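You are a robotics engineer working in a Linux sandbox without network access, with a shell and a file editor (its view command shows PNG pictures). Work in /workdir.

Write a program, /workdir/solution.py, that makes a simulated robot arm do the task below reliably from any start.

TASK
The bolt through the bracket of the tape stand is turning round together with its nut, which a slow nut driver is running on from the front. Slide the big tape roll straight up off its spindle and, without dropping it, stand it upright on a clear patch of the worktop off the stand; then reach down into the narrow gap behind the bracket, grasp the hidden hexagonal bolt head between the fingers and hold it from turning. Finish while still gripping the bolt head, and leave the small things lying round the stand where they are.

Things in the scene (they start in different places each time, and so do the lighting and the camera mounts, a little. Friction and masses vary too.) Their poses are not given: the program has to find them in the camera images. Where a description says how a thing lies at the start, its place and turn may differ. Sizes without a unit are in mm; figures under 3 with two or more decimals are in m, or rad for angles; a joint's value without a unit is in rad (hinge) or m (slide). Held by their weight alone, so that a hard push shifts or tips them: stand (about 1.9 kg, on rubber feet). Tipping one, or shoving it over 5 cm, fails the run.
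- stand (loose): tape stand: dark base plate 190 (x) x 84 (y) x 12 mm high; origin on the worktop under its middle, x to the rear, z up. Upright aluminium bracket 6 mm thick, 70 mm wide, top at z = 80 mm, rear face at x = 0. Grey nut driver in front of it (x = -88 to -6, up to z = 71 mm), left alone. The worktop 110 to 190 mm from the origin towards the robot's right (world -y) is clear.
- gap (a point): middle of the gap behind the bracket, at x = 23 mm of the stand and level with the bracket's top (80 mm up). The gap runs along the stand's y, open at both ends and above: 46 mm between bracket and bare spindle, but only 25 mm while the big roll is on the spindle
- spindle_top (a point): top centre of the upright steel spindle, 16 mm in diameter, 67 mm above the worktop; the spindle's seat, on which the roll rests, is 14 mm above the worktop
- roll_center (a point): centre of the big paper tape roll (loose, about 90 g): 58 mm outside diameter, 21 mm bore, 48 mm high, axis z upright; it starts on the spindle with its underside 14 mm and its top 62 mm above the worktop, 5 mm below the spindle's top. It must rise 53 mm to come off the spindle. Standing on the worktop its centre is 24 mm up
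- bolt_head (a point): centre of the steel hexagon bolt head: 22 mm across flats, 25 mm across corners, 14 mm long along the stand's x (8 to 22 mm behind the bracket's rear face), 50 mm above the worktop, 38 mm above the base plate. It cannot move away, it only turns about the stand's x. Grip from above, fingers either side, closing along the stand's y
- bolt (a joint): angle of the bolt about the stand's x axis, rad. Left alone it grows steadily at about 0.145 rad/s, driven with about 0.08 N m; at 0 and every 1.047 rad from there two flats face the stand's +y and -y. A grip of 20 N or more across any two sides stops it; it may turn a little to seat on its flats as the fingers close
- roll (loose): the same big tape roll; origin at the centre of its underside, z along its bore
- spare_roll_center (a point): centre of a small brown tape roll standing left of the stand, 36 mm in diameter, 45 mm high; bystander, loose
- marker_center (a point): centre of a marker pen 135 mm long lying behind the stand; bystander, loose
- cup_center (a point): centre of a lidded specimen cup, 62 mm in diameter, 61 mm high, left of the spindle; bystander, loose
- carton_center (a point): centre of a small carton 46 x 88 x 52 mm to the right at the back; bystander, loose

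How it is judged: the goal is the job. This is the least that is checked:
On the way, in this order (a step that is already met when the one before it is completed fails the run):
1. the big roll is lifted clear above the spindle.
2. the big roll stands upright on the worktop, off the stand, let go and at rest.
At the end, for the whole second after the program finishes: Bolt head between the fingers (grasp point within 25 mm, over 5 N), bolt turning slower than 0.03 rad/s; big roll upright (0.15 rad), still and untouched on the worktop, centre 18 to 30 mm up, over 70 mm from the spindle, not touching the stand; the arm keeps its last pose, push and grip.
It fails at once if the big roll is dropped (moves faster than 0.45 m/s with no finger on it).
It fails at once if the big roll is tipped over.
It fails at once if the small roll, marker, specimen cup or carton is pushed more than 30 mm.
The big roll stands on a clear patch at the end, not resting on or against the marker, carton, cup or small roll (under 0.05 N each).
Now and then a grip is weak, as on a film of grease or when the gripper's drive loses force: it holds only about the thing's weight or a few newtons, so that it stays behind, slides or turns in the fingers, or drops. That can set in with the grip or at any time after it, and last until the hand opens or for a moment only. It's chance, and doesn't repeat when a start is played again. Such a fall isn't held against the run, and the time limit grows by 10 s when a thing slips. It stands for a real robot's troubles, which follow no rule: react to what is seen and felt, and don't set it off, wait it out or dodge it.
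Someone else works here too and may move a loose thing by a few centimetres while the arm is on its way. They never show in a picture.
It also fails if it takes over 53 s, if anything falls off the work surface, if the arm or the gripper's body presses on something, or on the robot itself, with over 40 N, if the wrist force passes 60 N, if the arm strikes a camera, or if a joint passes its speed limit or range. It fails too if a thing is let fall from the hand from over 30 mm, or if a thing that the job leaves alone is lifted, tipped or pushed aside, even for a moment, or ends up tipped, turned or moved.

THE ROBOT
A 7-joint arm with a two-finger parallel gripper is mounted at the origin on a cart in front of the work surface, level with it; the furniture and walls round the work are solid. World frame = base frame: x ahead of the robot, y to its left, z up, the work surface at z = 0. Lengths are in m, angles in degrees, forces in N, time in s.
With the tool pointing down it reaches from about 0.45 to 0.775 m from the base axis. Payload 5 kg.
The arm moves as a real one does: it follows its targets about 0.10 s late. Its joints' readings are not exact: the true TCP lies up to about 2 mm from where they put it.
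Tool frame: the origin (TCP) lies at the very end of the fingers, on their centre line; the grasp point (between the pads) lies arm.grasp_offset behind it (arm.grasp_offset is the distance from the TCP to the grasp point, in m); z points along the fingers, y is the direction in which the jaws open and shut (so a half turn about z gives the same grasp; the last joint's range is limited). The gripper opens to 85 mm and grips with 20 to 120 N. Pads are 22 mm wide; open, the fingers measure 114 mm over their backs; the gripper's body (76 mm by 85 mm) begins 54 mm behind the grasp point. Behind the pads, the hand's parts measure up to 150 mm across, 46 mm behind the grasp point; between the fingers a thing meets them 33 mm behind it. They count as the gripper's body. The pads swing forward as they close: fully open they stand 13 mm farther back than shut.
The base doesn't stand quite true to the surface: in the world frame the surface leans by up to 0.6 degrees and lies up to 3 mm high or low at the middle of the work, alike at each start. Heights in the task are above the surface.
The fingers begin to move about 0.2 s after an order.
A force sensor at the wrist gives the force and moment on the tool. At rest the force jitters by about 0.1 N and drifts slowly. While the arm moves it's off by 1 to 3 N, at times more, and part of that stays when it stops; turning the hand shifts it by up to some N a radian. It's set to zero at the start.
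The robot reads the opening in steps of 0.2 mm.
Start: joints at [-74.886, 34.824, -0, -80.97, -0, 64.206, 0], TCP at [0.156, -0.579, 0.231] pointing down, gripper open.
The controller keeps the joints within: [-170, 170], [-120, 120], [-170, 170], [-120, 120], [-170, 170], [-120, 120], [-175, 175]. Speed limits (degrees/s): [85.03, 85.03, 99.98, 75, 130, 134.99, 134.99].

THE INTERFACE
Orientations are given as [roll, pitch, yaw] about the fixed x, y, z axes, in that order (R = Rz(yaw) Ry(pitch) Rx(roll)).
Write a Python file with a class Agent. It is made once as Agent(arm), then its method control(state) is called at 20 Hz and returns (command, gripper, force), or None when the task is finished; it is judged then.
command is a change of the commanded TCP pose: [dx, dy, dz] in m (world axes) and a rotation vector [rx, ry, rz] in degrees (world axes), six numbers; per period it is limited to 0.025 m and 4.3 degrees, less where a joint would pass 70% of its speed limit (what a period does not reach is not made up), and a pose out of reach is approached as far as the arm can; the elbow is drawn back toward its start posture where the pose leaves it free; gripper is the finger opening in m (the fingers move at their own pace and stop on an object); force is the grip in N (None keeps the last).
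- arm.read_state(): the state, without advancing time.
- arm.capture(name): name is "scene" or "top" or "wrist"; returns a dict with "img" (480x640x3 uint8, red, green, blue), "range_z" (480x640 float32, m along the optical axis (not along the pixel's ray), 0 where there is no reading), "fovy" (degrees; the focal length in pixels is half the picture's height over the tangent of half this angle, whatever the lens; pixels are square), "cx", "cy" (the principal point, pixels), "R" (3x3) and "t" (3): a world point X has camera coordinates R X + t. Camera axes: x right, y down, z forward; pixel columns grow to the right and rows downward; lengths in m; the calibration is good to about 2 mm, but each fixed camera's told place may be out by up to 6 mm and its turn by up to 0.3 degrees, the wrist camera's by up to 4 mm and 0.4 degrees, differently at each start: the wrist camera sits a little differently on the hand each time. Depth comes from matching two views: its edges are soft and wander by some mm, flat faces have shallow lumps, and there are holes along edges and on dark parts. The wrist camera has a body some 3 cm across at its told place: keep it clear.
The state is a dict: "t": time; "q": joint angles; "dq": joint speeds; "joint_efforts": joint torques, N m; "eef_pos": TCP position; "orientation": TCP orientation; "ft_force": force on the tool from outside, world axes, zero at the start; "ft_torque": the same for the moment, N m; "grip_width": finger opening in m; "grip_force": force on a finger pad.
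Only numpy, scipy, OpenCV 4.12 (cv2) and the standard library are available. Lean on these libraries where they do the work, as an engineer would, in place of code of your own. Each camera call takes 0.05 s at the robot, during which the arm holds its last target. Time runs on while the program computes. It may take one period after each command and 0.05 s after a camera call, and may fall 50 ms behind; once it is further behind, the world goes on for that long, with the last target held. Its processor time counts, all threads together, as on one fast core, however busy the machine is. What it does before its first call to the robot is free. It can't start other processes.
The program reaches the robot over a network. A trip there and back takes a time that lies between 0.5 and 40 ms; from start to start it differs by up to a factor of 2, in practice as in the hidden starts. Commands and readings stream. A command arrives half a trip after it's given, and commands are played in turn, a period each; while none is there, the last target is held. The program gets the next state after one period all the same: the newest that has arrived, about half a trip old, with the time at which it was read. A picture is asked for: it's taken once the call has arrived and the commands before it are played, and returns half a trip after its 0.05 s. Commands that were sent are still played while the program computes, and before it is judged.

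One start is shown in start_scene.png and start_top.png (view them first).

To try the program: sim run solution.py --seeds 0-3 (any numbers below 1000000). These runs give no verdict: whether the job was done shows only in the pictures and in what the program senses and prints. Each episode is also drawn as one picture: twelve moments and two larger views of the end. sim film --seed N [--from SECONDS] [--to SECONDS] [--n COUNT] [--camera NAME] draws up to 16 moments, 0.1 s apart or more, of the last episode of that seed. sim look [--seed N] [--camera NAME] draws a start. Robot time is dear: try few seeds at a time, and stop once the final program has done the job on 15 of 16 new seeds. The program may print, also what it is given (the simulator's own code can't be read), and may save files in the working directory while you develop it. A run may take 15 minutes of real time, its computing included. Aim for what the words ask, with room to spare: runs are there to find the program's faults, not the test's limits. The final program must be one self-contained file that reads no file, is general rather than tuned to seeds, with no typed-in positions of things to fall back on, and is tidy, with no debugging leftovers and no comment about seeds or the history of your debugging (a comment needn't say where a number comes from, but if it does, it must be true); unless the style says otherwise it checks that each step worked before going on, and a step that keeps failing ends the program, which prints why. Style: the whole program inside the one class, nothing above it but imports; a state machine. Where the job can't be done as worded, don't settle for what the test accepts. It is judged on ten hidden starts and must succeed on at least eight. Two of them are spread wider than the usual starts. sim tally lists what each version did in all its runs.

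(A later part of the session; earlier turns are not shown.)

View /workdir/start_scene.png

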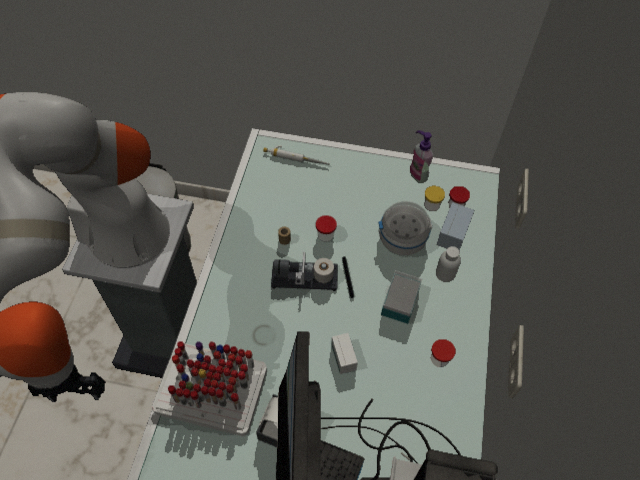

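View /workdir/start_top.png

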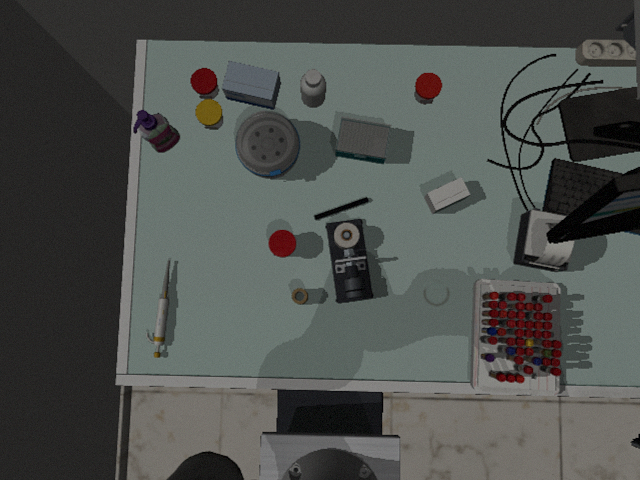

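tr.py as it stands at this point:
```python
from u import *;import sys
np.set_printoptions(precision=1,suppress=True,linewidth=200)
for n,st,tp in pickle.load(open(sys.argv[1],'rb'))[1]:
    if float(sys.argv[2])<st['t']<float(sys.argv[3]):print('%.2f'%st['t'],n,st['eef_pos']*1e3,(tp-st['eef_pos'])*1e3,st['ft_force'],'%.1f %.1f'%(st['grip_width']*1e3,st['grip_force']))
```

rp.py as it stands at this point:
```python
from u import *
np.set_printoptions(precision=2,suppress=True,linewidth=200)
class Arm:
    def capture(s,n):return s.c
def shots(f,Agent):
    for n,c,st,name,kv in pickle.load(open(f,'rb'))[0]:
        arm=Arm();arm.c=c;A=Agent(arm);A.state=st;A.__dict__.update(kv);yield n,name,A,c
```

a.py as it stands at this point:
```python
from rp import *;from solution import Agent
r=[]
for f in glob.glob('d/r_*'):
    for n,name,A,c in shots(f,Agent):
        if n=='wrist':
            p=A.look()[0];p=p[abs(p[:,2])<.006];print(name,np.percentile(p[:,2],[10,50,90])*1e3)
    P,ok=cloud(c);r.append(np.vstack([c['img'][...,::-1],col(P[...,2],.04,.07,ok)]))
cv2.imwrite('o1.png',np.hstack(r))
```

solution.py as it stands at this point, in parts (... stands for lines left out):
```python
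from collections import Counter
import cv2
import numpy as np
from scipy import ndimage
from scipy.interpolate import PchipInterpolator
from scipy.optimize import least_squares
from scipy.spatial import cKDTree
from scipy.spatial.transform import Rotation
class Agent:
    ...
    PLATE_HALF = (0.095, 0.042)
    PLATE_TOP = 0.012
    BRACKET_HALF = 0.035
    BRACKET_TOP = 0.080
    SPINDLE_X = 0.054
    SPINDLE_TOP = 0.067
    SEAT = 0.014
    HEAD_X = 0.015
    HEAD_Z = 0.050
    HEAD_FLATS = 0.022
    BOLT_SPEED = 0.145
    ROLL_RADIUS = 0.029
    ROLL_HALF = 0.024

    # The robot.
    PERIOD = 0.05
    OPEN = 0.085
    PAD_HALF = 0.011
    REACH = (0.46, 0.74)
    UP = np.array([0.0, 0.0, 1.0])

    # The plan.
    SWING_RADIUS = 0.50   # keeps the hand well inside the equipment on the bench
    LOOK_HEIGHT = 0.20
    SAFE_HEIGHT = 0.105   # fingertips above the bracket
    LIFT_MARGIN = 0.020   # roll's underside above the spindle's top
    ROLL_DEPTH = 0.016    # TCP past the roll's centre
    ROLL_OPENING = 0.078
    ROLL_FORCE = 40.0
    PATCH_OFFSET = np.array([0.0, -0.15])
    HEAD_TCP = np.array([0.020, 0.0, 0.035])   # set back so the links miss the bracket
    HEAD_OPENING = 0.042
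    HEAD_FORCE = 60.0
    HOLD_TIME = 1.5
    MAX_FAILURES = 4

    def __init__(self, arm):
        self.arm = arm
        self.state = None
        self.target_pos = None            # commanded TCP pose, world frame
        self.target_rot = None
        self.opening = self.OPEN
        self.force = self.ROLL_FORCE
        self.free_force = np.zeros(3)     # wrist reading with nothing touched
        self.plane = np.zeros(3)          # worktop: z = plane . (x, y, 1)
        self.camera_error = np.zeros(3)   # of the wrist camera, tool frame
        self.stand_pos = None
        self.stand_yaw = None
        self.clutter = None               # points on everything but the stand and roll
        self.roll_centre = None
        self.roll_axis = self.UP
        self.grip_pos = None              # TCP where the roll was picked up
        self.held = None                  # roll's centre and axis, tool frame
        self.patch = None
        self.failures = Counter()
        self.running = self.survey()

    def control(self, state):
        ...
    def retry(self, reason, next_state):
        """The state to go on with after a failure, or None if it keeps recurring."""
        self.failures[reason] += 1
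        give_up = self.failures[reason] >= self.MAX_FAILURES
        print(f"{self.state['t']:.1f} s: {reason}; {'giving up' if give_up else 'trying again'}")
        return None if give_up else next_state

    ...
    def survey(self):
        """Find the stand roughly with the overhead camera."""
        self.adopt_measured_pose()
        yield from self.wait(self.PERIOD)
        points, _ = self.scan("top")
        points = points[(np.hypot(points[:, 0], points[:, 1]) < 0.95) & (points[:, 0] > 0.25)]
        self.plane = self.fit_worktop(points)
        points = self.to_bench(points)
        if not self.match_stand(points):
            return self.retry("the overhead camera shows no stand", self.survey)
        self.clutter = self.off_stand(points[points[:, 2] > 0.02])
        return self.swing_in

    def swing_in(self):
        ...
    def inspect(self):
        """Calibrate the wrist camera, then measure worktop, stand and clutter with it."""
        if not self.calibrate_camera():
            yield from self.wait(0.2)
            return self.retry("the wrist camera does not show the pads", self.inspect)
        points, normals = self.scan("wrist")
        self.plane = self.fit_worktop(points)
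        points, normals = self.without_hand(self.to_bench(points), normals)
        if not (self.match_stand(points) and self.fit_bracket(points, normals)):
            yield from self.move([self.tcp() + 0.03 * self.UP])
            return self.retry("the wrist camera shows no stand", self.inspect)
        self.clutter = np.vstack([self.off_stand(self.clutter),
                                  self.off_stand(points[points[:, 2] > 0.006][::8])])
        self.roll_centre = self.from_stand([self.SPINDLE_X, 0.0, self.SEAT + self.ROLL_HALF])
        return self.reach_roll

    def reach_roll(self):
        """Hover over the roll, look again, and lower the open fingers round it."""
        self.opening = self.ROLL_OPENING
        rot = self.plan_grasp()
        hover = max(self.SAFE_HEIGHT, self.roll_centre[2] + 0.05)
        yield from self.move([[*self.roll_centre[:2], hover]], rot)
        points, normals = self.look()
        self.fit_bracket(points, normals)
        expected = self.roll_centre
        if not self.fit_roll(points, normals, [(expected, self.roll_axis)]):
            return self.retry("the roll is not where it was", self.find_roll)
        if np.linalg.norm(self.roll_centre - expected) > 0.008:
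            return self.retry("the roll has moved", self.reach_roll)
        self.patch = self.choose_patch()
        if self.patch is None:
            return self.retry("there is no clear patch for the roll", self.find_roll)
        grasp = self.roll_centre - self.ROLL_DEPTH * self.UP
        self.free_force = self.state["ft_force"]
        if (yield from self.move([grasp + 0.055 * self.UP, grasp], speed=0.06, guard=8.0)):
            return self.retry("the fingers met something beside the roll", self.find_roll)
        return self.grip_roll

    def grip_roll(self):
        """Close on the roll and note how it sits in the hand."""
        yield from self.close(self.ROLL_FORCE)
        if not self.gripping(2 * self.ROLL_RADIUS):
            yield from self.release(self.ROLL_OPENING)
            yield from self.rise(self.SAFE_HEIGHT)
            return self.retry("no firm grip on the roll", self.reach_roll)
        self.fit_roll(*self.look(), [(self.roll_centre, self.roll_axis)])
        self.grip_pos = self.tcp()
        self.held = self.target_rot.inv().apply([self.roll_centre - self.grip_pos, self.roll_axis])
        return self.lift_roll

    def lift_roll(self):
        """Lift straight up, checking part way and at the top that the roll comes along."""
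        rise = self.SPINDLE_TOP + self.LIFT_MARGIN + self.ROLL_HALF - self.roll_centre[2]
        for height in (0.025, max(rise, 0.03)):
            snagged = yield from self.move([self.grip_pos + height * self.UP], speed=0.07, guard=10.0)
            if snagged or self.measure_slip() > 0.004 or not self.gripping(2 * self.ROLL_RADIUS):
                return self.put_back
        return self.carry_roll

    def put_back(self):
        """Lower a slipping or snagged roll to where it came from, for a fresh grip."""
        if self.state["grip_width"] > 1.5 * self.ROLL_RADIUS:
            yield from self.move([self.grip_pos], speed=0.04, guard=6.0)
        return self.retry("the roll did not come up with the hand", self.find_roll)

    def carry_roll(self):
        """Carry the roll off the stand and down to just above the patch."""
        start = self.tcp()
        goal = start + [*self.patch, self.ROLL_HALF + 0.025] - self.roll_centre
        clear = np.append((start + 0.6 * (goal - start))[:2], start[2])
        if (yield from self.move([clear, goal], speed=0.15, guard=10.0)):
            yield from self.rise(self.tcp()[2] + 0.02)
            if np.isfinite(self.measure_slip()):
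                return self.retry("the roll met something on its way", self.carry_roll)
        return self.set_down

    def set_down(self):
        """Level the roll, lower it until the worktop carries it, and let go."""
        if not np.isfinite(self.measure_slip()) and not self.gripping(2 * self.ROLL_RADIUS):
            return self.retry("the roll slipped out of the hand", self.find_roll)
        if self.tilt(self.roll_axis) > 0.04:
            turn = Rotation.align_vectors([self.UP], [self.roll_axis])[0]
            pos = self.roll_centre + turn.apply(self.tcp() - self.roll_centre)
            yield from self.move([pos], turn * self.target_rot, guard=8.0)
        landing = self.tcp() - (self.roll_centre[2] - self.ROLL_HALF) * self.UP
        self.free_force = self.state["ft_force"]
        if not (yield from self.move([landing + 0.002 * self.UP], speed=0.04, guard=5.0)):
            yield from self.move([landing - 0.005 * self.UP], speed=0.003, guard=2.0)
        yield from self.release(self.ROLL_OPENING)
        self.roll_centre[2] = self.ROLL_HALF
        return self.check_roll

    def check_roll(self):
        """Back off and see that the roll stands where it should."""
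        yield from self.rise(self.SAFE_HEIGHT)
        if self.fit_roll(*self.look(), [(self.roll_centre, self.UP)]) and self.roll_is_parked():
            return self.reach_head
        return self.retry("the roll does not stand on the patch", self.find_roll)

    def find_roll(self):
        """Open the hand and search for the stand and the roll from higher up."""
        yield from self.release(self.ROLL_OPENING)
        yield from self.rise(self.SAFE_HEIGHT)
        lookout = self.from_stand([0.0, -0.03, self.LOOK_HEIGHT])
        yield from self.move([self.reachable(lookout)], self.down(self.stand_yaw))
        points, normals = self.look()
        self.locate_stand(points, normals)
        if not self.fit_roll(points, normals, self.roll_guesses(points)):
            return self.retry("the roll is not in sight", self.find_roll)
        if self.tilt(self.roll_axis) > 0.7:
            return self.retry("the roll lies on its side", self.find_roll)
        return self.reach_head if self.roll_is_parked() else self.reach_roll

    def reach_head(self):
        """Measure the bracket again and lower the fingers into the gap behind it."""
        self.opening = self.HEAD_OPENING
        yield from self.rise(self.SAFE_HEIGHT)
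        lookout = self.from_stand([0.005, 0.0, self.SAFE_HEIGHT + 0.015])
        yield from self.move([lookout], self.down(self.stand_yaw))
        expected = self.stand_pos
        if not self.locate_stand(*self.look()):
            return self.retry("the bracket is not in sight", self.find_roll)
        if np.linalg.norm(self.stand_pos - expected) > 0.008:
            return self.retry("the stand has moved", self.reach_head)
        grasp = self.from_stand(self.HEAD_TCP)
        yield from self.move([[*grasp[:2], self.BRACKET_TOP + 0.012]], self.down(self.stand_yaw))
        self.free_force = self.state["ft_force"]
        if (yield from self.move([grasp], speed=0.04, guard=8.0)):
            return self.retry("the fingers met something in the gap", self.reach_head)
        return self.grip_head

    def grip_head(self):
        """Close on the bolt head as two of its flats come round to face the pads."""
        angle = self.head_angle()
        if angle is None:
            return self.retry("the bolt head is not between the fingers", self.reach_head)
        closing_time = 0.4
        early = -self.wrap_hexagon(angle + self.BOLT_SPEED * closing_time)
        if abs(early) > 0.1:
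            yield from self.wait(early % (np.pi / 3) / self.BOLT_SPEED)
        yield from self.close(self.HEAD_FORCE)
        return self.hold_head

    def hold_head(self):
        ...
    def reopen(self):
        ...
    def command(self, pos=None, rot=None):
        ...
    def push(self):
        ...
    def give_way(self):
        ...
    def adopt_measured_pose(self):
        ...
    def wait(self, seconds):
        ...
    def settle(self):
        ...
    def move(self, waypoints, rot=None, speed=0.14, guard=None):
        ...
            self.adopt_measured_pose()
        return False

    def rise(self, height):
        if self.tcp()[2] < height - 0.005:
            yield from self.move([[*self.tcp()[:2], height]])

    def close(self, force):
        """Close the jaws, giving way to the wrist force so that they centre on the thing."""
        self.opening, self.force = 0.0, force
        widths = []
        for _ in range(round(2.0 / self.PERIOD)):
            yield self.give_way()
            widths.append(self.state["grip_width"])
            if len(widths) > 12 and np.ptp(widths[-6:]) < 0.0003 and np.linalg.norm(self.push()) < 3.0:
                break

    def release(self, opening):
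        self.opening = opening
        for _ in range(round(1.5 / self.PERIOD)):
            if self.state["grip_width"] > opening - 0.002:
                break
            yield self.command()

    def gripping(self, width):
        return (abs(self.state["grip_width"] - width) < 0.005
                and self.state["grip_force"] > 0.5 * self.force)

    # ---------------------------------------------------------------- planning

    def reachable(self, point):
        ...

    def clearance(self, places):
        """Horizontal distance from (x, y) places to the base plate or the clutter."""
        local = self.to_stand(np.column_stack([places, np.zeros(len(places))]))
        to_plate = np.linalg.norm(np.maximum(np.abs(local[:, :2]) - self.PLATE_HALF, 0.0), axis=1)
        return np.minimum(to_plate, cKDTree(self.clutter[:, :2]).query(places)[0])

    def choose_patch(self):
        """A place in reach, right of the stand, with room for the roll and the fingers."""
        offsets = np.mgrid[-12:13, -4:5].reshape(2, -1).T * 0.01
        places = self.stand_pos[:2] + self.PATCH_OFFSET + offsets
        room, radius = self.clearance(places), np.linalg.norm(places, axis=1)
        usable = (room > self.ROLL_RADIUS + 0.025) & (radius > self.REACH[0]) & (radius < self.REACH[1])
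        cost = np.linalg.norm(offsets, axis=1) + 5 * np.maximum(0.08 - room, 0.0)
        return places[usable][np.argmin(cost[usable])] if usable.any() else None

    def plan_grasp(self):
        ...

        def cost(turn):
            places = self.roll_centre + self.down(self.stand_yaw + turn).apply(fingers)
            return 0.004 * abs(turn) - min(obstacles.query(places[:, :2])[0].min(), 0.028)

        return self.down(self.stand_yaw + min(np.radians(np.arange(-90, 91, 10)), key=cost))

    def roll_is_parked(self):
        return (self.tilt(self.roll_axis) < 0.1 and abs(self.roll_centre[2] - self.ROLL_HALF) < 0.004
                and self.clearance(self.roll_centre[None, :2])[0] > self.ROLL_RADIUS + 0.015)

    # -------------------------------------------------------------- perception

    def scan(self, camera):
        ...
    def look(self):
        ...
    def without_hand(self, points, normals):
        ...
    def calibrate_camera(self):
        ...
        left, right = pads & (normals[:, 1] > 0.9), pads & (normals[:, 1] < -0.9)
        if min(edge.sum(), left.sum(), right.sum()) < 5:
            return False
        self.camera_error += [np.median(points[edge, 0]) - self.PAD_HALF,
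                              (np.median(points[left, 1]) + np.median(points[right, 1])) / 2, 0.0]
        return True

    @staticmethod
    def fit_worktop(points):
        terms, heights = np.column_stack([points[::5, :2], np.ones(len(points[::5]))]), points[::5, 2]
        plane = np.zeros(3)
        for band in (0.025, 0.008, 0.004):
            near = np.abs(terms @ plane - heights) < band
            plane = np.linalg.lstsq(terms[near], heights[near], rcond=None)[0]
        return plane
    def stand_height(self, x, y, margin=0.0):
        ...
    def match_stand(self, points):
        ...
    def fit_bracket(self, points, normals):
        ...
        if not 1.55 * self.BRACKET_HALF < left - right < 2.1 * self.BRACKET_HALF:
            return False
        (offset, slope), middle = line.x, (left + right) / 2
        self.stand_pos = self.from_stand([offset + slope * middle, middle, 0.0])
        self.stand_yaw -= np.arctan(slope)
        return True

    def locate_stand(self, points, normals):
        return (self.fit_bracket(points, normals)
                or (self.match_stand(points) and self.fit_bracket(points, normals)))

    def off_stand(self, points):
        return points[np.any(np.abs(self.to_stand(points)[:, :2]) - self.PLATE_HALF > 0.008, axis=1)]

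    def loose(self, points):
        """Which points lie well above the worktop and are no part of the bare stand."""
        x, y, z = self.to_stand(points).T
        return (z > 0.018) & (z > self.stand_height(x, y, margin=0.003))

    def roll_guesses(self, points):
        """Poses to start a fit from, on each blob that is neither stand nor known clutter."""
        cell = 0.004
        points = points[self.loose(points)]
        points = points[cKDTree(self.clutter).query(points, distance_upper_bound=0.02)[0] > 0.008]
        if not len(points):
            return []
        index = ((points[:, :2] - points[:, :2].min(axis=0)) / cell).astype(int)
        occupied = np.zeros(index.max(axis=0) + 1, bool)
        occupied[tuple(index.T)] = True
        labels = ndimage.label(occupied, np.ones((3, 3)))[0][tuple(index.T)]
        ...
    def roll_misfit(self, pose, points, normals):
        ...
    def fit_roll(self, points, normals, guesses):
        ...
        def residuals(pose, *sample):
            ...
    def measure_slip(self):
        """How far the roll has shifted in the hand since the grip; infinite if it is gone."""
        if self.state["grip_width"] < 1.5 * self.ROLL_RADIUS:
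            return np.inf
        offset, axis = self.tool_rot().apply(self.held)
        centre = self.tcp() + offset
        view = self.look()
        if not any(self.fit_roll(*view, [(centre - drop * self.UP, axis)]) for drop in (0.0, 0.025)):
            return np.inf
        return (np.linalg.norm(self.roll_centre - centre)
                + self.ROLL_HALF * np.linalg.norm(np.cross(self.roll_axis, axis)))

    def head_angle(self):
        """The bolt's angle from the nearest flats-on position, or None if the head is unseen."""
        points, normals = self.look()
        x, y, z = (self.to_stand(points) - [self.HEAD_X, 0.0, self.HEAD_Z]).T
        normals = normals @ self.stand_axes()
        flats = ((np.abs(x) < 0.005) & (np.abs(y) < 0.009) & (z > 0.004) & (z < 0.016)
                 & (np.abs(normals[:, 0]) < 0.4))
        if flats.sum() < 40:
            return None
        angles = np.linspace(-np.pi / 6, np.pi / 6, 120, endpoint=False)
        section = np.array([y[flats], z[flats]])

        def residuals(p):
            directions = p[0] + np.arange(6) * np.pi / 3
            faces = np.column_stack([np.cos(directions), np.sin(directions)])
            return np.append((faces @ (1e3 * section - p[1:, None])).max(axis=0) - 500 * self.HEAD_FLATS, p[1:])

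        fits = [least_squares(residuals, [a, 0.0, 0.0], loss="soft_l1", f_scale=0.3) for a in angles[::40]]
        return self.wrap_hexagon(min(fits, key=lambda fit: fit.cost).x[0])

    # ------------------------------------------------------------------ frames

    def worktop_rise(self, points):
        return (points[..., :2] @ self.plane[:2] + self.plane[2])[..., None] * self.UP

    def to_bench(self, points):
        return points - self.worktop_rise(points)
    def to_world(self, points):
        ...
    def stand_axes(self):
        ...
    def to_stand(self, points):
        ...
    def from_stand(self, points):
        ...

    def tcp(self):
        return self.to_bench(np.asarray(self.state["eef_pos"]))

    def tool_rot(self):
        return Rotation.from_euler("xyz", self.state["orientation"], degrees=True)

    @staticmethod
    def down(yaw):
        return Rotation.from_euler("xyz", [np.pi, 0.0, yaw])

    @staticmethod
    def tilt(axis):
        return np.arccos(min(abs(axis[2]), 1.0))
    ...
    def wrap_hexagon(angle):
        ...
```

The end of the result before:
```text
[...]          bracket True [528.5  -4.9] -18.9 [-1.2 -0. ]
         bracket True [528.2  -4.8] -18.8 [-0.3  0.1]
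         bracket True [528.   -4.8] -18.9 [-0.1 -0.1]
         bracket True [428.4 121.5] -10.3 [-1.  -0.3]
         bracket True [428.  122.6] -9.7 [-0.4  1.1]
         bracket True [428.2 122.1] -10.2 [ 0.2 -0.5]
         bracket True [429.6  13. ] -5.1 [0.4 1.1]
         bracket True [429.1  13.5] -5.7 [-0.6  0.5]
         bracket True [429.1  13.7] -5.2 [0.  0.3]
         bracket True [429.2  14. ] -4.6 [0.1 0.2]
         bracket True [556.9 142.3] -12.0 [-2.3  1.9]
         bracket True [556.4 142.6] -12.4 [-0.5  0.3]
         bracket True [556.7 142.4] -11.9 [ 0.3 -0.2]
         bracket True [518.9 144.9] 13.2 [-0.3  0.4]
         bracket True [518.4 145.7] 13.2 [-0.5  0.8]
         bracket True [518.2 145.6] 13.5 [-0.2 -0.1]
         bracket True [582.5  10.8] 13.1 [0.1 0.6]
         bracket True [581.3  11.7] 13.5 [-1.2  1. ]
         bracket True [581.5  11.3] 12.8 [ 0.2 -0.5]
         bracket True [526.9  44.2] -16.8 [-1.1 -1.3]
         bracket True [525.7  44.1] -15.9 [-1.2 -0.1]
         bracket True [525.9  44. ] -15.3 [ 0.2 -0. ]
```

```bash
cd /workdir; sed -n '/^seed 6: /,/^seed 7/p' l1.txt; python3 tr.py d/r_429_13.pkl 7.3 8.8
cat > a.py <<'E'
from rp import *;from solution import Agent
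r=[]
for f in sorted(glob.glob('d/r_*')):
    S=list(shots(f,Agent));A=S[-1][2];print(f,(S[1][2].stand_pos-A.stand_pos)*1e3,np.degrees(S[1][2].stand_yaw-A.stand_yaw).round(),'patch',(A.roll_centre-A.stand_pos)*1e3,A.clearance(A.roll_centre[None,:2]))
    r.append(cv2.resize(S[2][3]['img'][...,::-1],None,fx=.7,fy=.7))
r.append(r[0]*0);cv2.imwrite('o1.png',np.vstack([np.hstack(r[i:i+4]) for i in(0,4,8)]))
E
python3 a.py
```

View /workdir/o1.png

```text
seed 6: ran (32.9 s, 0.18 s of it while the program computed)
  peaks (forces smoothed over 0.04 s; joint_speed as a share of its limit): {'wrist_N': 16.09, 'joint_speed': 0.44}
  printed:
    0.0 survey [ 156.4 -579.2  231.3] F [0. 0. 0.] w 85.5 g 0
    0.1 swing_in [ 156.4 -579.2  235.5] F [-0.1  0.   0. ] w 85.5 g 0
         bracket True [429.6  13. ] -5.1 [0.4 1.1]
    3.5 reach_roll [460.1  12.7 195.7] F [-0.2 -0.4  0.2] w 84.9 g 0
         bracket True [429.1  13.5] -5.7 [-0.6  0.5]
         roll True [483.1   8.4  37.6] rel [ -0.3   0.2 -67.5] tilt 0.1
    7.0 grip_roll [483.1   8.4  21.6] F [-1.  -0.2 -0. ] w 78.1 g 0
    9.5 s: no firm grip on the roll; trying again
    9.5 reach_roll [483.1   8.4 105. ] F [-0.4 -0.1 -0.2] w 78.1 g 0
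         bracket True [429.1  13.7] -5.2 [0.  0.3]
         roll True [483.2   7.6  37.6] rel [  0.2  -0.7 -67.3] tilt 0.1
    12.2 grip_roll [483.2   7.6  21.7] F [-0.7 -0.3  0.2] w 78.1 g 0
         roll True [483.1   7.6  37.6] rel [-0.2 -0.1 15.7] tilt 0.1
    12.9 lift_roll [483.2   7.6  22. ] F [-1.3  0.2  2.4] w 56.1 g 42
         roll True [483.1   7.5  62.6] rel [-0.1 -0.1 15.7] tilt 0.1
         roll True [483.1   7.5 110.9] rel [-0.2 -0.1 15.7] tilt 0.1
    14.5 carry_roll [483.3   7.6  95.2] F [-0.5  0.2 -0.8] w 55.9 g 43
         roll True [ 439.1 -146.2   49.6] rel [-0.2 -0.  15.7] tilt 0.2
    16.0 set_down [ 439.2 -146.2   33.9] F [-0.5 -0.  -0.8] w 55.9 g 43
    18.5 check_roll [ 439.3 -146.2    7.6] F [-0.8 -0.1 -0. ] w 77.9 g 0
         roll True [ 438.6 -146.6   23.3] rel [ -0.7  -0.4 -81.5] tilt 0.2
    19.4 reach_head [ 439.4 -146.2  104.8] F [-0.4  0.   0.3] w 78.1 g 0
         bracket True [429.2  14. ] -4.6 [0.1 0.2]
         hex t=23.02 0.095
    23.0 grip_head [449.1  12.4  35.1] F [-0.9 -0.1  0.3] w 42.0 g 0
         hex t=29.93 -0.028
    29.9 hold_head [449.2  12.4  35.4] F [-1.2  0.8  2.9] w 20.4 g 58
         hex t=31.48 -0.018
    31.5 s: the roll stands aside and the bolt head is held
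    31.5 END [449.1  12.4  35.4] F [-1.2  0.6  2.2] w 20.4 g 59
    d/r_429_13.pkl [-0.2  2.3  0. ]
seed 7: ran (23.73 s, 0.27 s of it while the program computed)
7.32 grip_roll [483.1   8.4  23.5] [ 0. -0.  0.] [-1.2 -0.1 -0.1] 65.3 0.0
7.37 grip_roll [483.1   8.4  23.5] [-0. -0.  0.] [-0.8  0.1  0.9] 58.1 1.0
7.42 grip_roll [483.2   8.4  23.7] [-0.1 -0.  -0.1] [-3.7 -0.1 15.8] 56.8 39.2
7.47 grip_roll [483.2   8.4  23.7] [-0.1 -0.  -0.1] [-3.3 -0.5 14. ] 56.8 39.4
7.52 grip_roll [483.1   8.4  23.7] [-0.1  0.   0. ] [-3.  -0.5 12.1] 56.8 39.8
7.57 grip_roll [483.1   8.4  23.7] [-0.1  0.  -0. ] [ 0.1 -0.7 -0.9] 55.9 47.3
7.62 grip_roll [483.1   8.4  23.7] [-0.1  0.  -0. ] [-0.7 -0.6  0.5] 55.9 44.8
7.67 grip_roll [483.    8.4  23.7] [-0.  0.  0.] [-0.5 -0.2 -1. ] 56.2 20.7
7.72 grip_roll [483.1   8.4  23.7] [-0.  0.  0.] [-0.5 -0.3 -0.6] 56.2 18.3
7.77 grip_roll [483.    8.4  23.7] [-0. -0.  0.] [-0.4 -0.2 -0.6] 56.2 17.9
7.82 grip_roll [483.    8.4  23.7] [0. 0. 0.] [-0.5 -0.2 -0.9] 56.2 17.9
7.87 grip_roll [483.    8.4  23.7] [-0.  0.  0.] [-0.5 -0.1 -0.6] 56.2 17.9
7.92 grip_roll [483.    8.4  23.7] [ 0. -0.  0.] [-0.7 -0.2 -1. ] 56.2 17.9
7.97 grip_roll [483.    8.4  23.7] [ 0. -0.  0.] [-0.4 -0.1 -0.9] 56.2 17.9
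8.02 grip_roll [483.    8.4  23.7] [-0.  0.  0.] [-0.7 -0.1 -0.9] 56.2 17.9
8.07 grip_roll [483.    8.4  23.7] [ 0. -0.  0.] [-0.7 -0.3 -1.1] 56.2 17.9
8.12 grip_roll [483.    8.4  23.7] [ 0. -0.  0.] [-0.7 -0.2 -1. ] 56.2 17.9
8.17 grip_roll [483.    8.4  23.7] [-0.  0.  0.] [-0.6 -0.1  0.3] 62.2 0.0
8.22 grip_roll [483.    8.4  23.7] [0. 0. 0.] [-0.7 -0.2  0.3] 69.2 0.0
8.27 grip_roll [483.    8.4  23.7] [ 0.  -0.   1.7] [-0.6 -0.3  0.3] 76.0 0.0
8.32 grip_roll [483.    8.4  23.8] [ 0.  -0.   6.1] [-0.6 -0.1 -0.4] 77.9 0.0
8.37 grip_roll [483.    8.4  24.6] [ 0.1  0.  12.1] [-1.1 -0.6 -1.3] 78.1 0.0
8.42 grip_roll [482.9   8.4  27.2] [ 0.2  0.  18. ] [-0.7  0.9 -1.8] 78.1 0.0
8.47 grip_roll [482.8   8.4  32.1] [ 0.2  0.  22.9] [-1.   0.1 -2. ] 78.1 0.0
8.52 grip_roll [482.8   8.4  38.9] [ 0.2  0.  26.3] [-1.2  0.6 -0.7] 78.1 0.0
8.57 grip_roll [482.9   8.4  47.4] [ 0.1 -0.  28.2] [-0.7  1.4 -0.7] 78.1 0.0
8.62 grip_roll [483.    8.4  56.9] [ 0.   0.  28.4] [-0.9 -0.5 -0.4] 78.1 0.0
8.67 grip_roll [483.1   8.4  66.9] [-0.1  0.  26.9] [-0.2 -0.7  0.9] 78.1 0.0
8.72 grip_roll [483.2   8.4  76.8] [-0.2  0.  23.9] [-0.9 -0.7  2.7] 78.1 0.0
8.77 grip_roll [483.2   8.4  86. ] [-0.2  0.  19.2] [-1.  -0.1  2. ] 78.1 0.0
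d/r_428_122.pkl [-1.99  3.54  0.  ] -2.0 patch [  29.89 -170.08   23.27] [0.12]
d/r_429_13.pkl [0.95 0.82 0.  ] 1.0 patch [   9.41 -160.52   23.3 ] [0.12]
d/r_501_-73.pkl [0.84 2.36 0.  ] -2.0 patch [  -0.33 -150.8    22.64] [0.1]
d/r_517_-3.pkl [5.15 3.07 0.  ] -2.0 patch [   0.11 -150.22   21.56] [0.1]
d/r_518_140.pkl [-4.92  6.7   0.  ] -1.0 patch [   0.24 -151.06   22.2 ] [0.1]
d/r_518_145.pkl [-0.13  0.93  0.  ] -2.0 patch [   0.14 -150.69   23.23] [0.1]
d/r_519_60.pkl [-1.17 -5.75  0.  ] 0.0 patch [  -0.   -150.89   23.37] [0.11]
d/r_525_44.pkl [0.1  6.38 0.  ] -1.0 patch [  -0.19 -150.36   23.5 ] [0.1]
d/r_528_-4.pkl [-5.97  5.11  0.  ] -1.0 patch [  -0.55 -151.37   23.23] [0.1]
d/r_556_142.pkl [5.69 5.33 0.  ] -0.0 patch [  -0.53 -150.19   23.44] [0.11]
d/r_581_11.pkl [4.68 3.49 0.  ] -1.0 patch [  -0.06 -150.63   23.41] [0.1]
```

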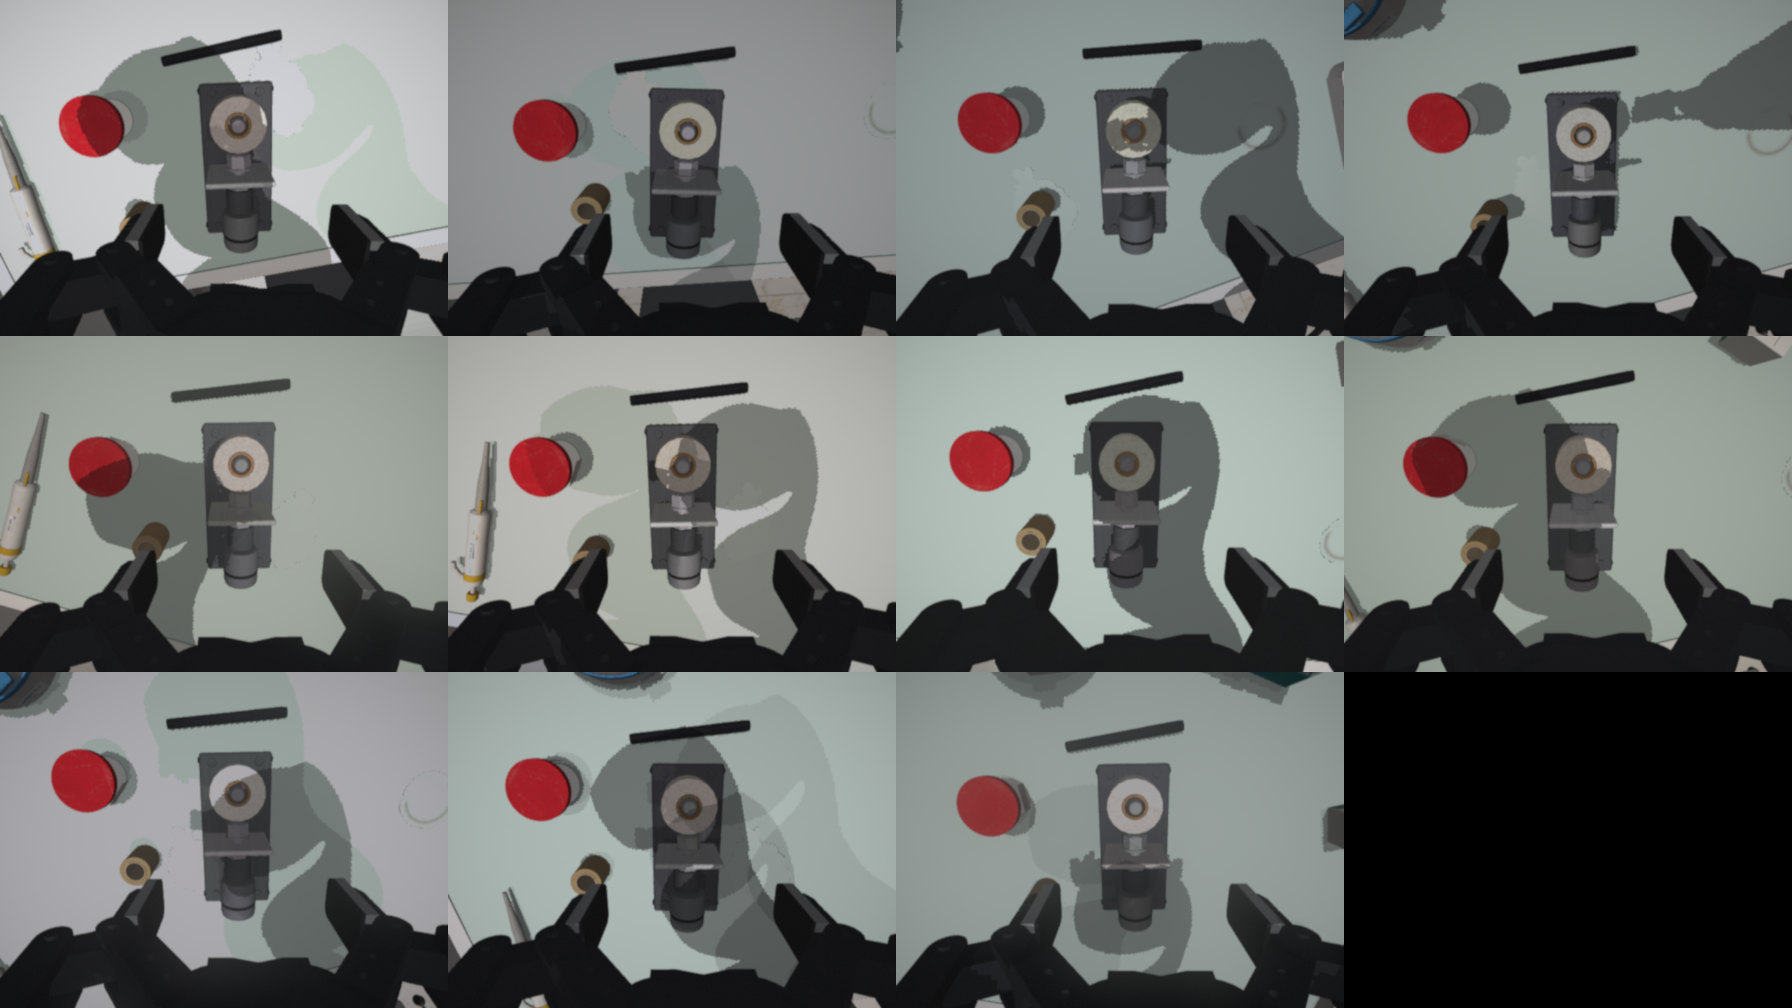

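```bash
cd /workdir; cp solution.py v1.py; python3 - <<'E'
s=open('solution.py').read()
def between(a,b,new):
    global s
    i=s.index(a);j=s.index(b,i);s=s[:i]+new+s[j:]
def rep(a,b):
    global s
    assert s.count(a)==1,a
    s=s.replace(a,b)
rep('''    UP = np.array([0.0, 0.0, 1.0])
''','''    SHOULDER = np.array([0.0, 0.0, 0.36])
    WRIST_REACH = (0.44, 0.80)   # from the shoulder
    # Spheres (x, y, z, radius) round fingers, links, body, camera and wrist, tool frame.
    HAND = np.array([[0, 0.046, -0.02, 0.013], [0, -0.046, -0.02, 0.013],
                     [0, 0.046, -0.04, 0.014], [0, -0.046, -0.04, 0.014],
                     [0, 0.055, -0.07, 0.020], [0, -0.055, -0.07, 0.020],
                     [0, 0, -0.115, 0.050], [0.071, -0.009, -0.144, 0.025],
                     [0, 0, -0.2, 0.060], [0, 0, -0.3, 0.090]])
    UP = np.array([0.0, 0.0, 1.0])
''')
rep("    ROLL_FORCE = 40.0\n","    ROLL_FORCE = 25.0\n")
rep("    HOLD_TIME = 1.5\n","    HOLD_TIME = 2.0\n")
rep("    HEAD_TCP =","    LOOKOUTS = ([0.01, -0.05, 0.20], [-0.06, -0.08, 0.30], [0.03, 0.06, 0.30])   # stand frame\n    HEAD_TCP =")
rep("self.clutter = None               #","self.clutter = np.empty((0, 3))   #")
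between("        self.grip_pos = None","        self.failures",'''        self.picked_at = None             # roll's centre when it was gripped
        self.held = None                  # roll's centre and axis, tool frame
        self.patch = None                 # where the roll is to stand
        self.patch_rot = None             # the hand's orientation there
''')
rep("        self.clutter = self.off_stand(points[points[:, 2] > 0.02])\n","        self.note_clutter(points[points[:, 2] > 0.02])\n")
between("        self.clutter = np.vstack([self.off_stand","        self.roll_centre = self.from_stand","        self.note_clutter(points)\n")
between("    def reach_roll","    def reach_head",'''    def reach_roll(self):
        """Hover over the roll, look again, and lower the open fingers round it."""
        self.opening = self.ROLL_OPENING
        rot = self.plan_grasp()
        if rot is None:
            return self.retry("there is no room to grasp the roll and set it down", self.find_roll)
        hover = self.backed_off(self.roll_centre, rot)
        yield from self.move([hover], rot)
        points, normals = self.look()
        self.locate_stand(points, normals)
        expected = self.roll_centre
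        if not self.fit_roll(points, normals, [(expected, self.roll_axis)]):
            return self.retry("the roll is not where it was", self.find_roll)
        if np.linalg.norm(self.roll_centre - expected) > 0.008:
            return self.retry("the roll has moved", self.reach_roll)
        self.note_clutter(points[np.linalg.norm(points - self.roll_centre, axis=1) > 0.045])
        approach = rot.apply(self.UP)
        grasp = self.roll_centre + self.ROLL_DEPTH * approach
        if self.hand_room(grasp[None], rot, self.obstacles())[0] < 0.0:
            return self.retry("something has come into the fingers' way", self.reach_roll)
        self.free_force = self.state["ft_force"]
        if (yield from self.move([grasp - 0.055 * approach, grasp], speed=0.06, guard=8.0)):
            return self.retry("the fingers met something beside the roll", self.find_roll)
        return self.grip_roll

    def grip_roll(self):
        """Close on the roll and note how it sits in the hand."""
        yield from self.close(self.ROLL_FORCE)
        if not self.gripping(2 * self.ROLL_RADIUS):
            yield from self.let_go()
            return self.retry("no firm grip on the roll", self.reach_roll)
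        self.fit_roll(*self.look(), [(self.roll_centre, self.roll_axis)])
        self.picked_at = self.roll_centre
        self.held = self.tool_rot().inv().apply([self.roll_centre - self.tcp(), self.roll_axis])
        return self.lift_roll

    def lift_roll(self):
        """Lift straight up, checking part way and at the top that the roll comes along."""
        start = self.tcp()
        for height in (0.025, max(self.lift_needed(), 0.03)):
            snagged = yield from self.move([start + height * self.UP], speed=0.07, guard=10.0)
            if self.measure_slip() > 0.004 or snagged or not self.gripping(2 * self.ROLL_RADIUS):
                return self.retry("the roll does not come up with the hand", self.put_back)
        return self.carry_roll

    def put_back(self):
        """Lower a slipping or snagged roll to where it came from, for a fresh grip."""
        outcome = yield from self.lower_roll(self.picked_at)
        if outcome == "blocked":
            return self.retry("the roll does not go back down", self.carry_roll)
        yield from self.let_go()
        self.roll_centre = self.picked_at
        return self.reach_roll

    def carry_roll(self):
        """Carry the roll sideways off the stand, upright, to above the patch."""
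        yield from self.rise(self.tcp()[2] + self.lift_needed())
        if (self.patch_rot * self.target_rot.inv()).magnitude() > 0.05:
            yield from self.move([self.tcp()], self.patch_rot, carrying=True)
        offset = self.target_rot.apply(self.held[0])
        x, y, z = self.to_stand(self.tcp() + offset)
        aside = self.from_stand([x, min(y, -0.09), z])
        above = np.append(self.patch, self.ROLL_HALF + 0.055)
        if (yield from self.move([aside - offset, above - offset], guard=10.0, carrying=True)):
            if np.isfinite(self.measure_slip()):
                return self.retry("the roll met something on its way", self.carry_roll)
        return self.set_down

    def set_down(self):
        """Lower the roll until the worktop carries it."""
        outcome = yield from self.lower_roll(np.append(self.patch, self.ROLL_HALF), level=True)
        if outcome == "lost":
            return self.retry("the roll slipped out of the hand", self.find_roll)
        if outcome == "blocked":
            self.note_clutter(self.roll_centre[None] - self.ROLL_HALF * self.UP)
            self.plan_patch(self.target_rot, self.obstacles())
            return self.retry("something lies under the roll", self.carry_roll)
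        return self.check_roll

    def check_roll(self):
        """Let go, back off and see that the roll stands where it should."""
        yield from self.let_go()
        guess = np.append(self.patch, self.ROLL_HALF), self.UP
        if self.fit_roll(*self.look(), [guess]) and self.roll_is_parked():
            return self.reach_head
        return self.retry("the roll does not stand on the patch", self.find_roll)

    def find_roll(self):
        """Search for the stand and the roll from higher up."""
        unseen = "the roll is not in sight"
        yield from self.let_go()
        lookout = self.from_stand(self.LOOKOUTS[self.failures[unseen] % len(self.LOOKOUTS)])
        yield from self.move([self.reachable(lookout)], self.down(self.stand_yaw))
        points, normals = self.look()
        self.locate_stand(points, normals)
        if not self.fit_roll(points, normals, self.roll_guesses(points)):
            return self.retry(unseen, self.find_roll)
        return self.reach_head if self.roll_is_parked() else self.reach_roll

''')
rep("        if abs(early) > 0.1:","        if abs(early) > 0.25:")
rep("yield from self.wait(early % (np.pi / 3) / self.BOLT_SPEED)","yield from self.wait((early - 0.25) % (np.pi / 3) / self.BOLT_SPEED)")
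between("    def move(","    def rise",'''    def move(self, waypoints, rot=None, speed=0.14, guard=np.inf, carrying=False):
        """Move through waypoints; True if cut short by a push over `guard` N or a lost roll."""
        waypoints = self.to_world(np.array(waypoints))
        rot = self.target_rot if rot is None else rot
        for _ in range(3):   # the controller drops any motion beyond its joint speed limits
            for pose in self.trajectory(waypoints, rot, speed):
                yield self.command(*pose)
                if np.linalg.norm(self.push()) > guard or (carrying and self.hand_is_empty()):
                    yield self.command(np.array(self.state["eef_pos"]))
                    yield from self.settle()
                    self.adopt_measured_pose()
                    return True
            yield from self.settle()
            if (np.linalg.norm(self.state["eef_pos"] - self.target_pos) < 0.001
                    and (self.tool_rot() * rot.inv()).magnitude() < 0.01):
                break
            yield from self.wait(0.2)
            self.adopt_measured_pose()
            waypoints = waypoints[-1:]
        return False

    def trajectory(self, waypoints, rot, speed):
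        """World poses, one per period, on a smooth path that starts and ends at rest."""
        knots = np.vstack([self.target_pos, waypoints])
        lengths = np.append(0.0, np.cumsum(np.linalg.norm(np.diff(knots, axis=0), axis=1) + 1e-6))
        turn = (rot * self.target_rot.inv()).as_rotvec()
        duration = max(lengths[-1] / speed, np.linalg.norm(turn) / self.TURN_SPEED, 0.4)
        phase = np.linspace(0.0, 1.0, round(duration / self.PERIOD) + 1)[1:]
        share = phase ** 2 * (3 - 2 * phase)
        return zip(PchipInterpolator(lengths / lengths[-1], knots)(share),
                   Rotation.from_rotvec(np.outer(share, turn)) * self.target_rot)

''')
rep("    LOOK_HEIGHT =","    TURN_SPEED = 0.7\n    LOOK_HEIGHT =")
rep("    def close(self",'''    def lower_roll(self, rest, level=False):
        """Lower the roll's centre to `rest` by sight, then by touch: "down", "blocked" or "lost"."""
        touched = False
        for gap, speed in ((0.015, 0.06), (0.002, 0.025), (-0.004, 0.004)):
            if not np.isfinite(self.measure_slip()):
                return "lost"
            if self.roll_centre[2] - rest[2] < gap:
                continue
            turn = self.righting(self.roll_axis) if level and gap > 0 else Rotation.identity()
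            goal = rest + gap * self.UP + turn.apply(self.tcp() - self.roll_centre)
            if gap < 0 and np.linalg.norm(self.push()) < 4.0:
                self.free_force = self.state["ft_force"]
            touched = yield from self.move([goal], turn * self.target_rot, speed,
                                           guard=7.0 if gap > 0 else 2.0, carrying=True)
            if touched:
                break
        if not np.isfinite(self.measure_slip()):
            return "lost"
        return "blocked" if self.roll_centre[2] - rest[2] > 0.005 else "down"

    def close(self''')
rep("        touched = False\n","")
rep('''    def gripping(''','''    def let_go(self):
        """Open the hand and draw it back along the fingers."""
        yield from self.release(self.ROLL_OPENING)
        if self.tcp()[2] < self.SAFE_HEIGHT - 0.005:
            yield from self.move([self.backed_off(self.tcp(), self.target_rot)])

    def hand_is_empty(self):
        return self.state["grip_width"] < 1.7 * self.ROLL_RADIUS

    def gripping(''')
between("    def choose_patch","    def roll_is_parked",'''    def backed_off(self, points, rot):
        """Where the tool's axis through the points reaches the safe height."""
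        approach = rot.apply(self.UP)
        return points + (self.SAFE_HEIGHT - points[..., 2:]) / approach[2] * approach

    def lift_needed(self):
        """How far the roll must rise to clear the stand, also while it is turned upright."""
        extent = self.ROLL_HALF + 0.015 * np.sin(self.tilt(self.roll_axis))
        return self.SPINDLE_TOP + self.LIFT_MARGIN + extent - self.roll_centre[2]

    def obstacles(self):
        """A search tree over the stand and the clutter, taken as solid down to the worktop."""
        x, y = np.mgrid[-19:20, -8:9].reshape(2, -1) * 0.0049
        tops = np.vstack([self.clutter, self.from_stand(np.column_stack([x, y, self.stand_height(x, y)]))])
        columns = np.vstack([tops[tops[:, 2] > drop] - drop * self.UP for drop in np.arange(0, 0.5, 0.02)])
        return cKDTree(columns, balanced_tree=False)

    def hand_room(self, places, rot, obstacles):
        """Free distance round the hand with its TCP at each place; negative if out of reach."""
        centres = places[:, None] + rot.apply(self.HAND[:, :3])
        room = np.min([obstacles.query(centres[:, i], distance_upper_bound=radius + 0.03)[0] - radius
                       for i, radius in enumerate(self.HAND[:, 3])], axis=0)
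        outward = places[:, :2] / np.linalg.norm(places[:, :2], axis=1, keepdims=True)
        jaw_axis, approach = rot.apply([[0.0, 1.0, 0.0], self.UP])
        usable = outward @ np.cross(self.UP, jaw_axis)[:2] > -0.5   # last joint's range
        usable &= outward @ approach[:2] < 0.4                      # wrist not stretched straight
        for wrist in (centres[:, -1], centres[:, -1] + self.backed_off(places, rot) - places):
            reach = np.linalg.norm(wrist - self.SHOULDER, axis=1)
            usable &= (reach > self.WRIST_REACH[0]) & (reach < self.WRIST_REACH[1])
        return np.where(usable, np.minimum(room, 0.03), -1.0)

    def grasp_options(self):
        """Grasps across the roll's diameter: (hand orientation, the same once the roll is upright)."""
        tilt = self.tilt(self.roll_axis)
        if tilt < 0.5:
            lean = self.righting(self.roll_axis).inv()
            uprights = [self.down(self.stand_yaw + turn) for turn in np.radians(np.arange(-90, 91, 10))]
            return [(lean * rot, rot) for rot in uprights]
        options = []   # a fallen roll is held at 45 degrees, so the hand clears the worktop both times
        for axis in (self.roll_axis, -self.roll_axis):
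            heading = np.arctan2(axis[1], axis[0])
            lean = Rotation.from_rotvec(np.pi / 4 * np.array([np.sin(heading), -np.cos(heading), 0.0]))
            uprights = [lean * self.down(yaw) for yaw in (heading, heading + np.pi)]
            options += [(self.righting(axis).inv() * rot, rot) for rot in uprights if axis[2] > -0.2]
        return options

    def plan_grasp(self):
        """The roomiest grasp from which the roll can be set down, or None; also sets the patch."""
        obstacles, ranked = self.obstacles(), []
        for rot, upright in self.grasp_options():
            grasp = self.roll_centre + self.ROLL_DEPTH * rot.apply(self.UP)
            room = self.hand_room(grasp[None], rot, obstacles)[0]
            turn = (rot * self.down(self.stand_yaw).inv()).magnitude()
            if room > 0.001:
                ranked.append((0.003 * turn - min(room, 0.012), rot, upright))
        for _, rot, upright in sorted(ranked, key=lambda option: option[0]):
            if self.plan_patch(upright, obstacles):
                return rot
        return None

    def plan_patch(self, upright, obstacles):
        """Choose a place right of the stand, and a turn of the hand, with room for roll and hand."""
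        offsets = np.mgrid[-10:11, -4:5].reshape(2, -1).T * 0.01
        places = self.stand_pos[:2] + self.PATCH_OFFSET + offsets
        centres = np.column_stack([places, np.full(len(places), self.ROLL_HALF)])
        roll_room = np.minimum(self.clearance(places) - self.ROLL_RADIUS, 0.05)
        least = np.inf
        for turn in np.radians(np.arange(-90, 91, 30)):
            rot = Rotation.from_euler("z", turn) * upright
            room = self.hand_room(centres + self.ROLL_DEPTH * rot.apply(self.UP), rot, obstacles)
            cost = np.linalg.norm(offsets, axis=1) + 0.05 * abs(turn) - 4 * (room + roll_room)
            cost[(room < 0.005) | (roll_room < 0.02)] = np.inf
            if cost.min() < least:
                least, self.patch, self.patch_rot = cost.min(), places[cost.argmin()], rot
        return np.isfinite(least)

''')
between("    def locate_stand","    def loose",'''    def locate_stand(self, points, normals):
        """Measure the stand where it was or, failing that, anywhere in view."""
        known = self.stand_pos, self.stand_yaw
        if self.fit_bracket(points, normals):
            return True
        if self.match_stand(points) and self.fit_bracket(points, normals):
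            return True
        self.stand_pos, self.stand_yaw = known
        return False

    def note_clutter(self, points):
        """Add raised points round the stand to the clutter, thinned to one per 5 mm cube."""
        points = np.vstack([self.clutter, points[points[:, 2] > 0.007]])
        beyond = np.max(np.abs(self.to_stand(points)[:, :2]) - self.PLATE_HALF, axis=1)
        points = points[(beyond > 0.008) & (beyond < 0.4)]
        self.clutter = points[np.unique(np.round(points / 0.005), axis=0, return_index=True)[1]]

''')
between('''        if self.state["grip_width"] < 1.5 * self.ROLL_RADIUS:
            return np.inf''',"        return (np.linalg.norm(self.roll_centre - centre)",'''        if self.hand_is_empty():
            return np.inf
        offset, axis = self.tool_rot().apply(self.held)
        view = self.look()
        centre = self.tcp() + offset
        if not any(self.fit_roll(*view, [(centre - drop * self.UP, axis)]) for drop in (0.0, 0.025)):
            if self.state["grip_force"] < 1.0 or self.hand_is_empty():
                return np.inf
            self.roll_centre, self.roll_axis = centre, np.copysign(1.0, axis[2]) * axis
''')
rep(''' < 1.0 or self.hand_is_empty():''',''' < 1.0:''')
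between("        angles = np.linspace(-np.pi / 6","    # ------------------------------------------------------------------ frames",'''        section = np.array([y[flats], z[flats]])

        def residuals(pose):
            """Distances in mm from a hexagon at (angle, y, z), and of its centre from the axis."""
            directions = pose[0] + np.arange(6) * np.pi / 3
            faces = np.column_stack([np.cos(directions), np.sin(directions)])
            outside = (faces @ (section - pose[1:, None])).max(axis=0) - self.HEAD_FLATS / 2
            return 1000 * np.append(outside, pose[1:])

        fits = [least_squares(residuals, [angle, 0.0, 0.0], loss="soft_l1", f_scale=0.3,
                              x_scale=[1.0, 0.01, 0.01]) for angle in (-0.35, 0.0, 0.35)]
        return self.wrap_hexagon(min(fits, key=lambda fit: fit.cost).x[0])

''')
rep('''    @staticmethod
    def down(''','''    def righting(self, axis):
        """The shortest turn that stands an axis upright; none if it is as good as upright."""
        if axis[2] > np.cos(0.03):
            return Rotation.identity()
        hinge = np.cross(axis, self.UP)
        return Rotation.from_rotvec(np.arccos(axis[2]) * hinge / np.linalg.norm(hinge))

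    @staticmethod
    def down(''')
open('solution.py','w').write(s)
E
cat > a.py <<'E'
from rp import *;from solution import Agent;import time
for f in sorted(glob.glob('d/r_*')):
    S=pickle.load(open(f,'rb'))[0];arm=Arm();A=Agent(arm)
    arm.c,A.state=S[0][1:3];list(A.survey());arm.c,A.state=S[1][1:3];list(A.inspect())
    t=time.process_time();r=A.plan_grasp();t=time.process_time()-t
    print(f,'%.2f'%t,r.as_euler('xyz',True),A.hand_room(A.roll_centre[None]-[0,0,.016],r,A.obstacles())*1e3,(A.patch-A.stand_pos[:2])*1e3,A.patch_rot.as_euler('xyz',True),end=' lying:')
    A.roll_centre=A.from_stand([.04,-.11,.029])
    for h in range(0,180,20):
        A.roll_axis=np.array([np.cos(np.radians(h)),np.sin(np.radians(h)),0]);print(int(A.plan_grasp() is not None),end='')
    print([round(B.head_angle(),3) for n,nm,B,c in shots(f,Agent) if nm.endswith('p_head') or nm=='hold_head'])
E
OMP_NUM_THREADS=1 python3 a.py
```

```text
d/r_428_122.pkl 0.02 [180.     0.    -9.83] [17.76] [  10. -150.] [180.     0.    -9.83] lying:111111111[np.float64(-0.507), np.float64(0.008), np.float64(-0.008)]
d/r_429_13.pkl 0.03 [180.     0.    -5.76] [17.76] [   0. -150.] [180.     0.    -5.76] lying:111111111[np.float64(0.095), np.float64(-0.028), np.float64(-0.018)]
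d/r_501_-73.pkl 0.04 [180.     0.   -22.77] [17.76] [   0. -150.] [180.     0.   -22.77] lying:011000000[np.float64(0.233), np.float64(-0.019), np.float64(-0.041)]
d/r_517_-3.pkl 0.05 [180.     0.   -17.85] [17.76] [   0. -150.] [180.     0.   -17.85] lying:011111100[np.float64(-0.046), np.float64(0.042), np.float64(0.038)]
d/r_518_140.pkl 0.05 [180.     0.    21.59] [17.76] [   0. -150.] [180.     0.    21.59] lying:000011100[np.float64(-0.244), np.float64(-0.07), np.float64(-0.035)]
d/r_518_145.pkl 0.02 [180.     0.    12.22] [17.76] [   0. -150.] [180.     0.    12.22] lying:000111100[np.float64(-0.171), np.float64(-0.007), np.float64(0.006)]
d/r_519_60.pkl 0.03 [180.     0.     3.34] [17.76] [   0. -150.] [180.     0.     3.34] lying:001111100[np.float64(-0.395), np.float64(0.028), np.float64(0.015)]
d/r_525_44.pkl 0.04 [180.     0.   -15.61] [17.76] [   0. -150.] [180.     0.   -15.61] lying:001111100[np.float64(0.214), np.float64(0.016), np.float64(0.021)]
d/r_528_-4.pkl 0.07 [180.     0.   -18.38] [17.76] [   0. -150.] [180.     0.   -18.38] lying:001111100[np.float64(0.154), np.float64(-0.018), np.float64(-0.013)]
d/r_556_142.pkl 0.02 [180.     0.   -11.84] [17.76] [   0. -150.] [180.     0.   -11.84] lying:000111100[np.float64(-0.204), np.float64(0.009), np.float64(-0.011)]
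d/r_581_11.pkl 0.02 [180.     0.    12.87] [17.76] [   0. -150.] [180.     0.    12.87] lying:000111000[np.float64(-0.398), np.float64(-0.008), np.float64(-0.048)]
```

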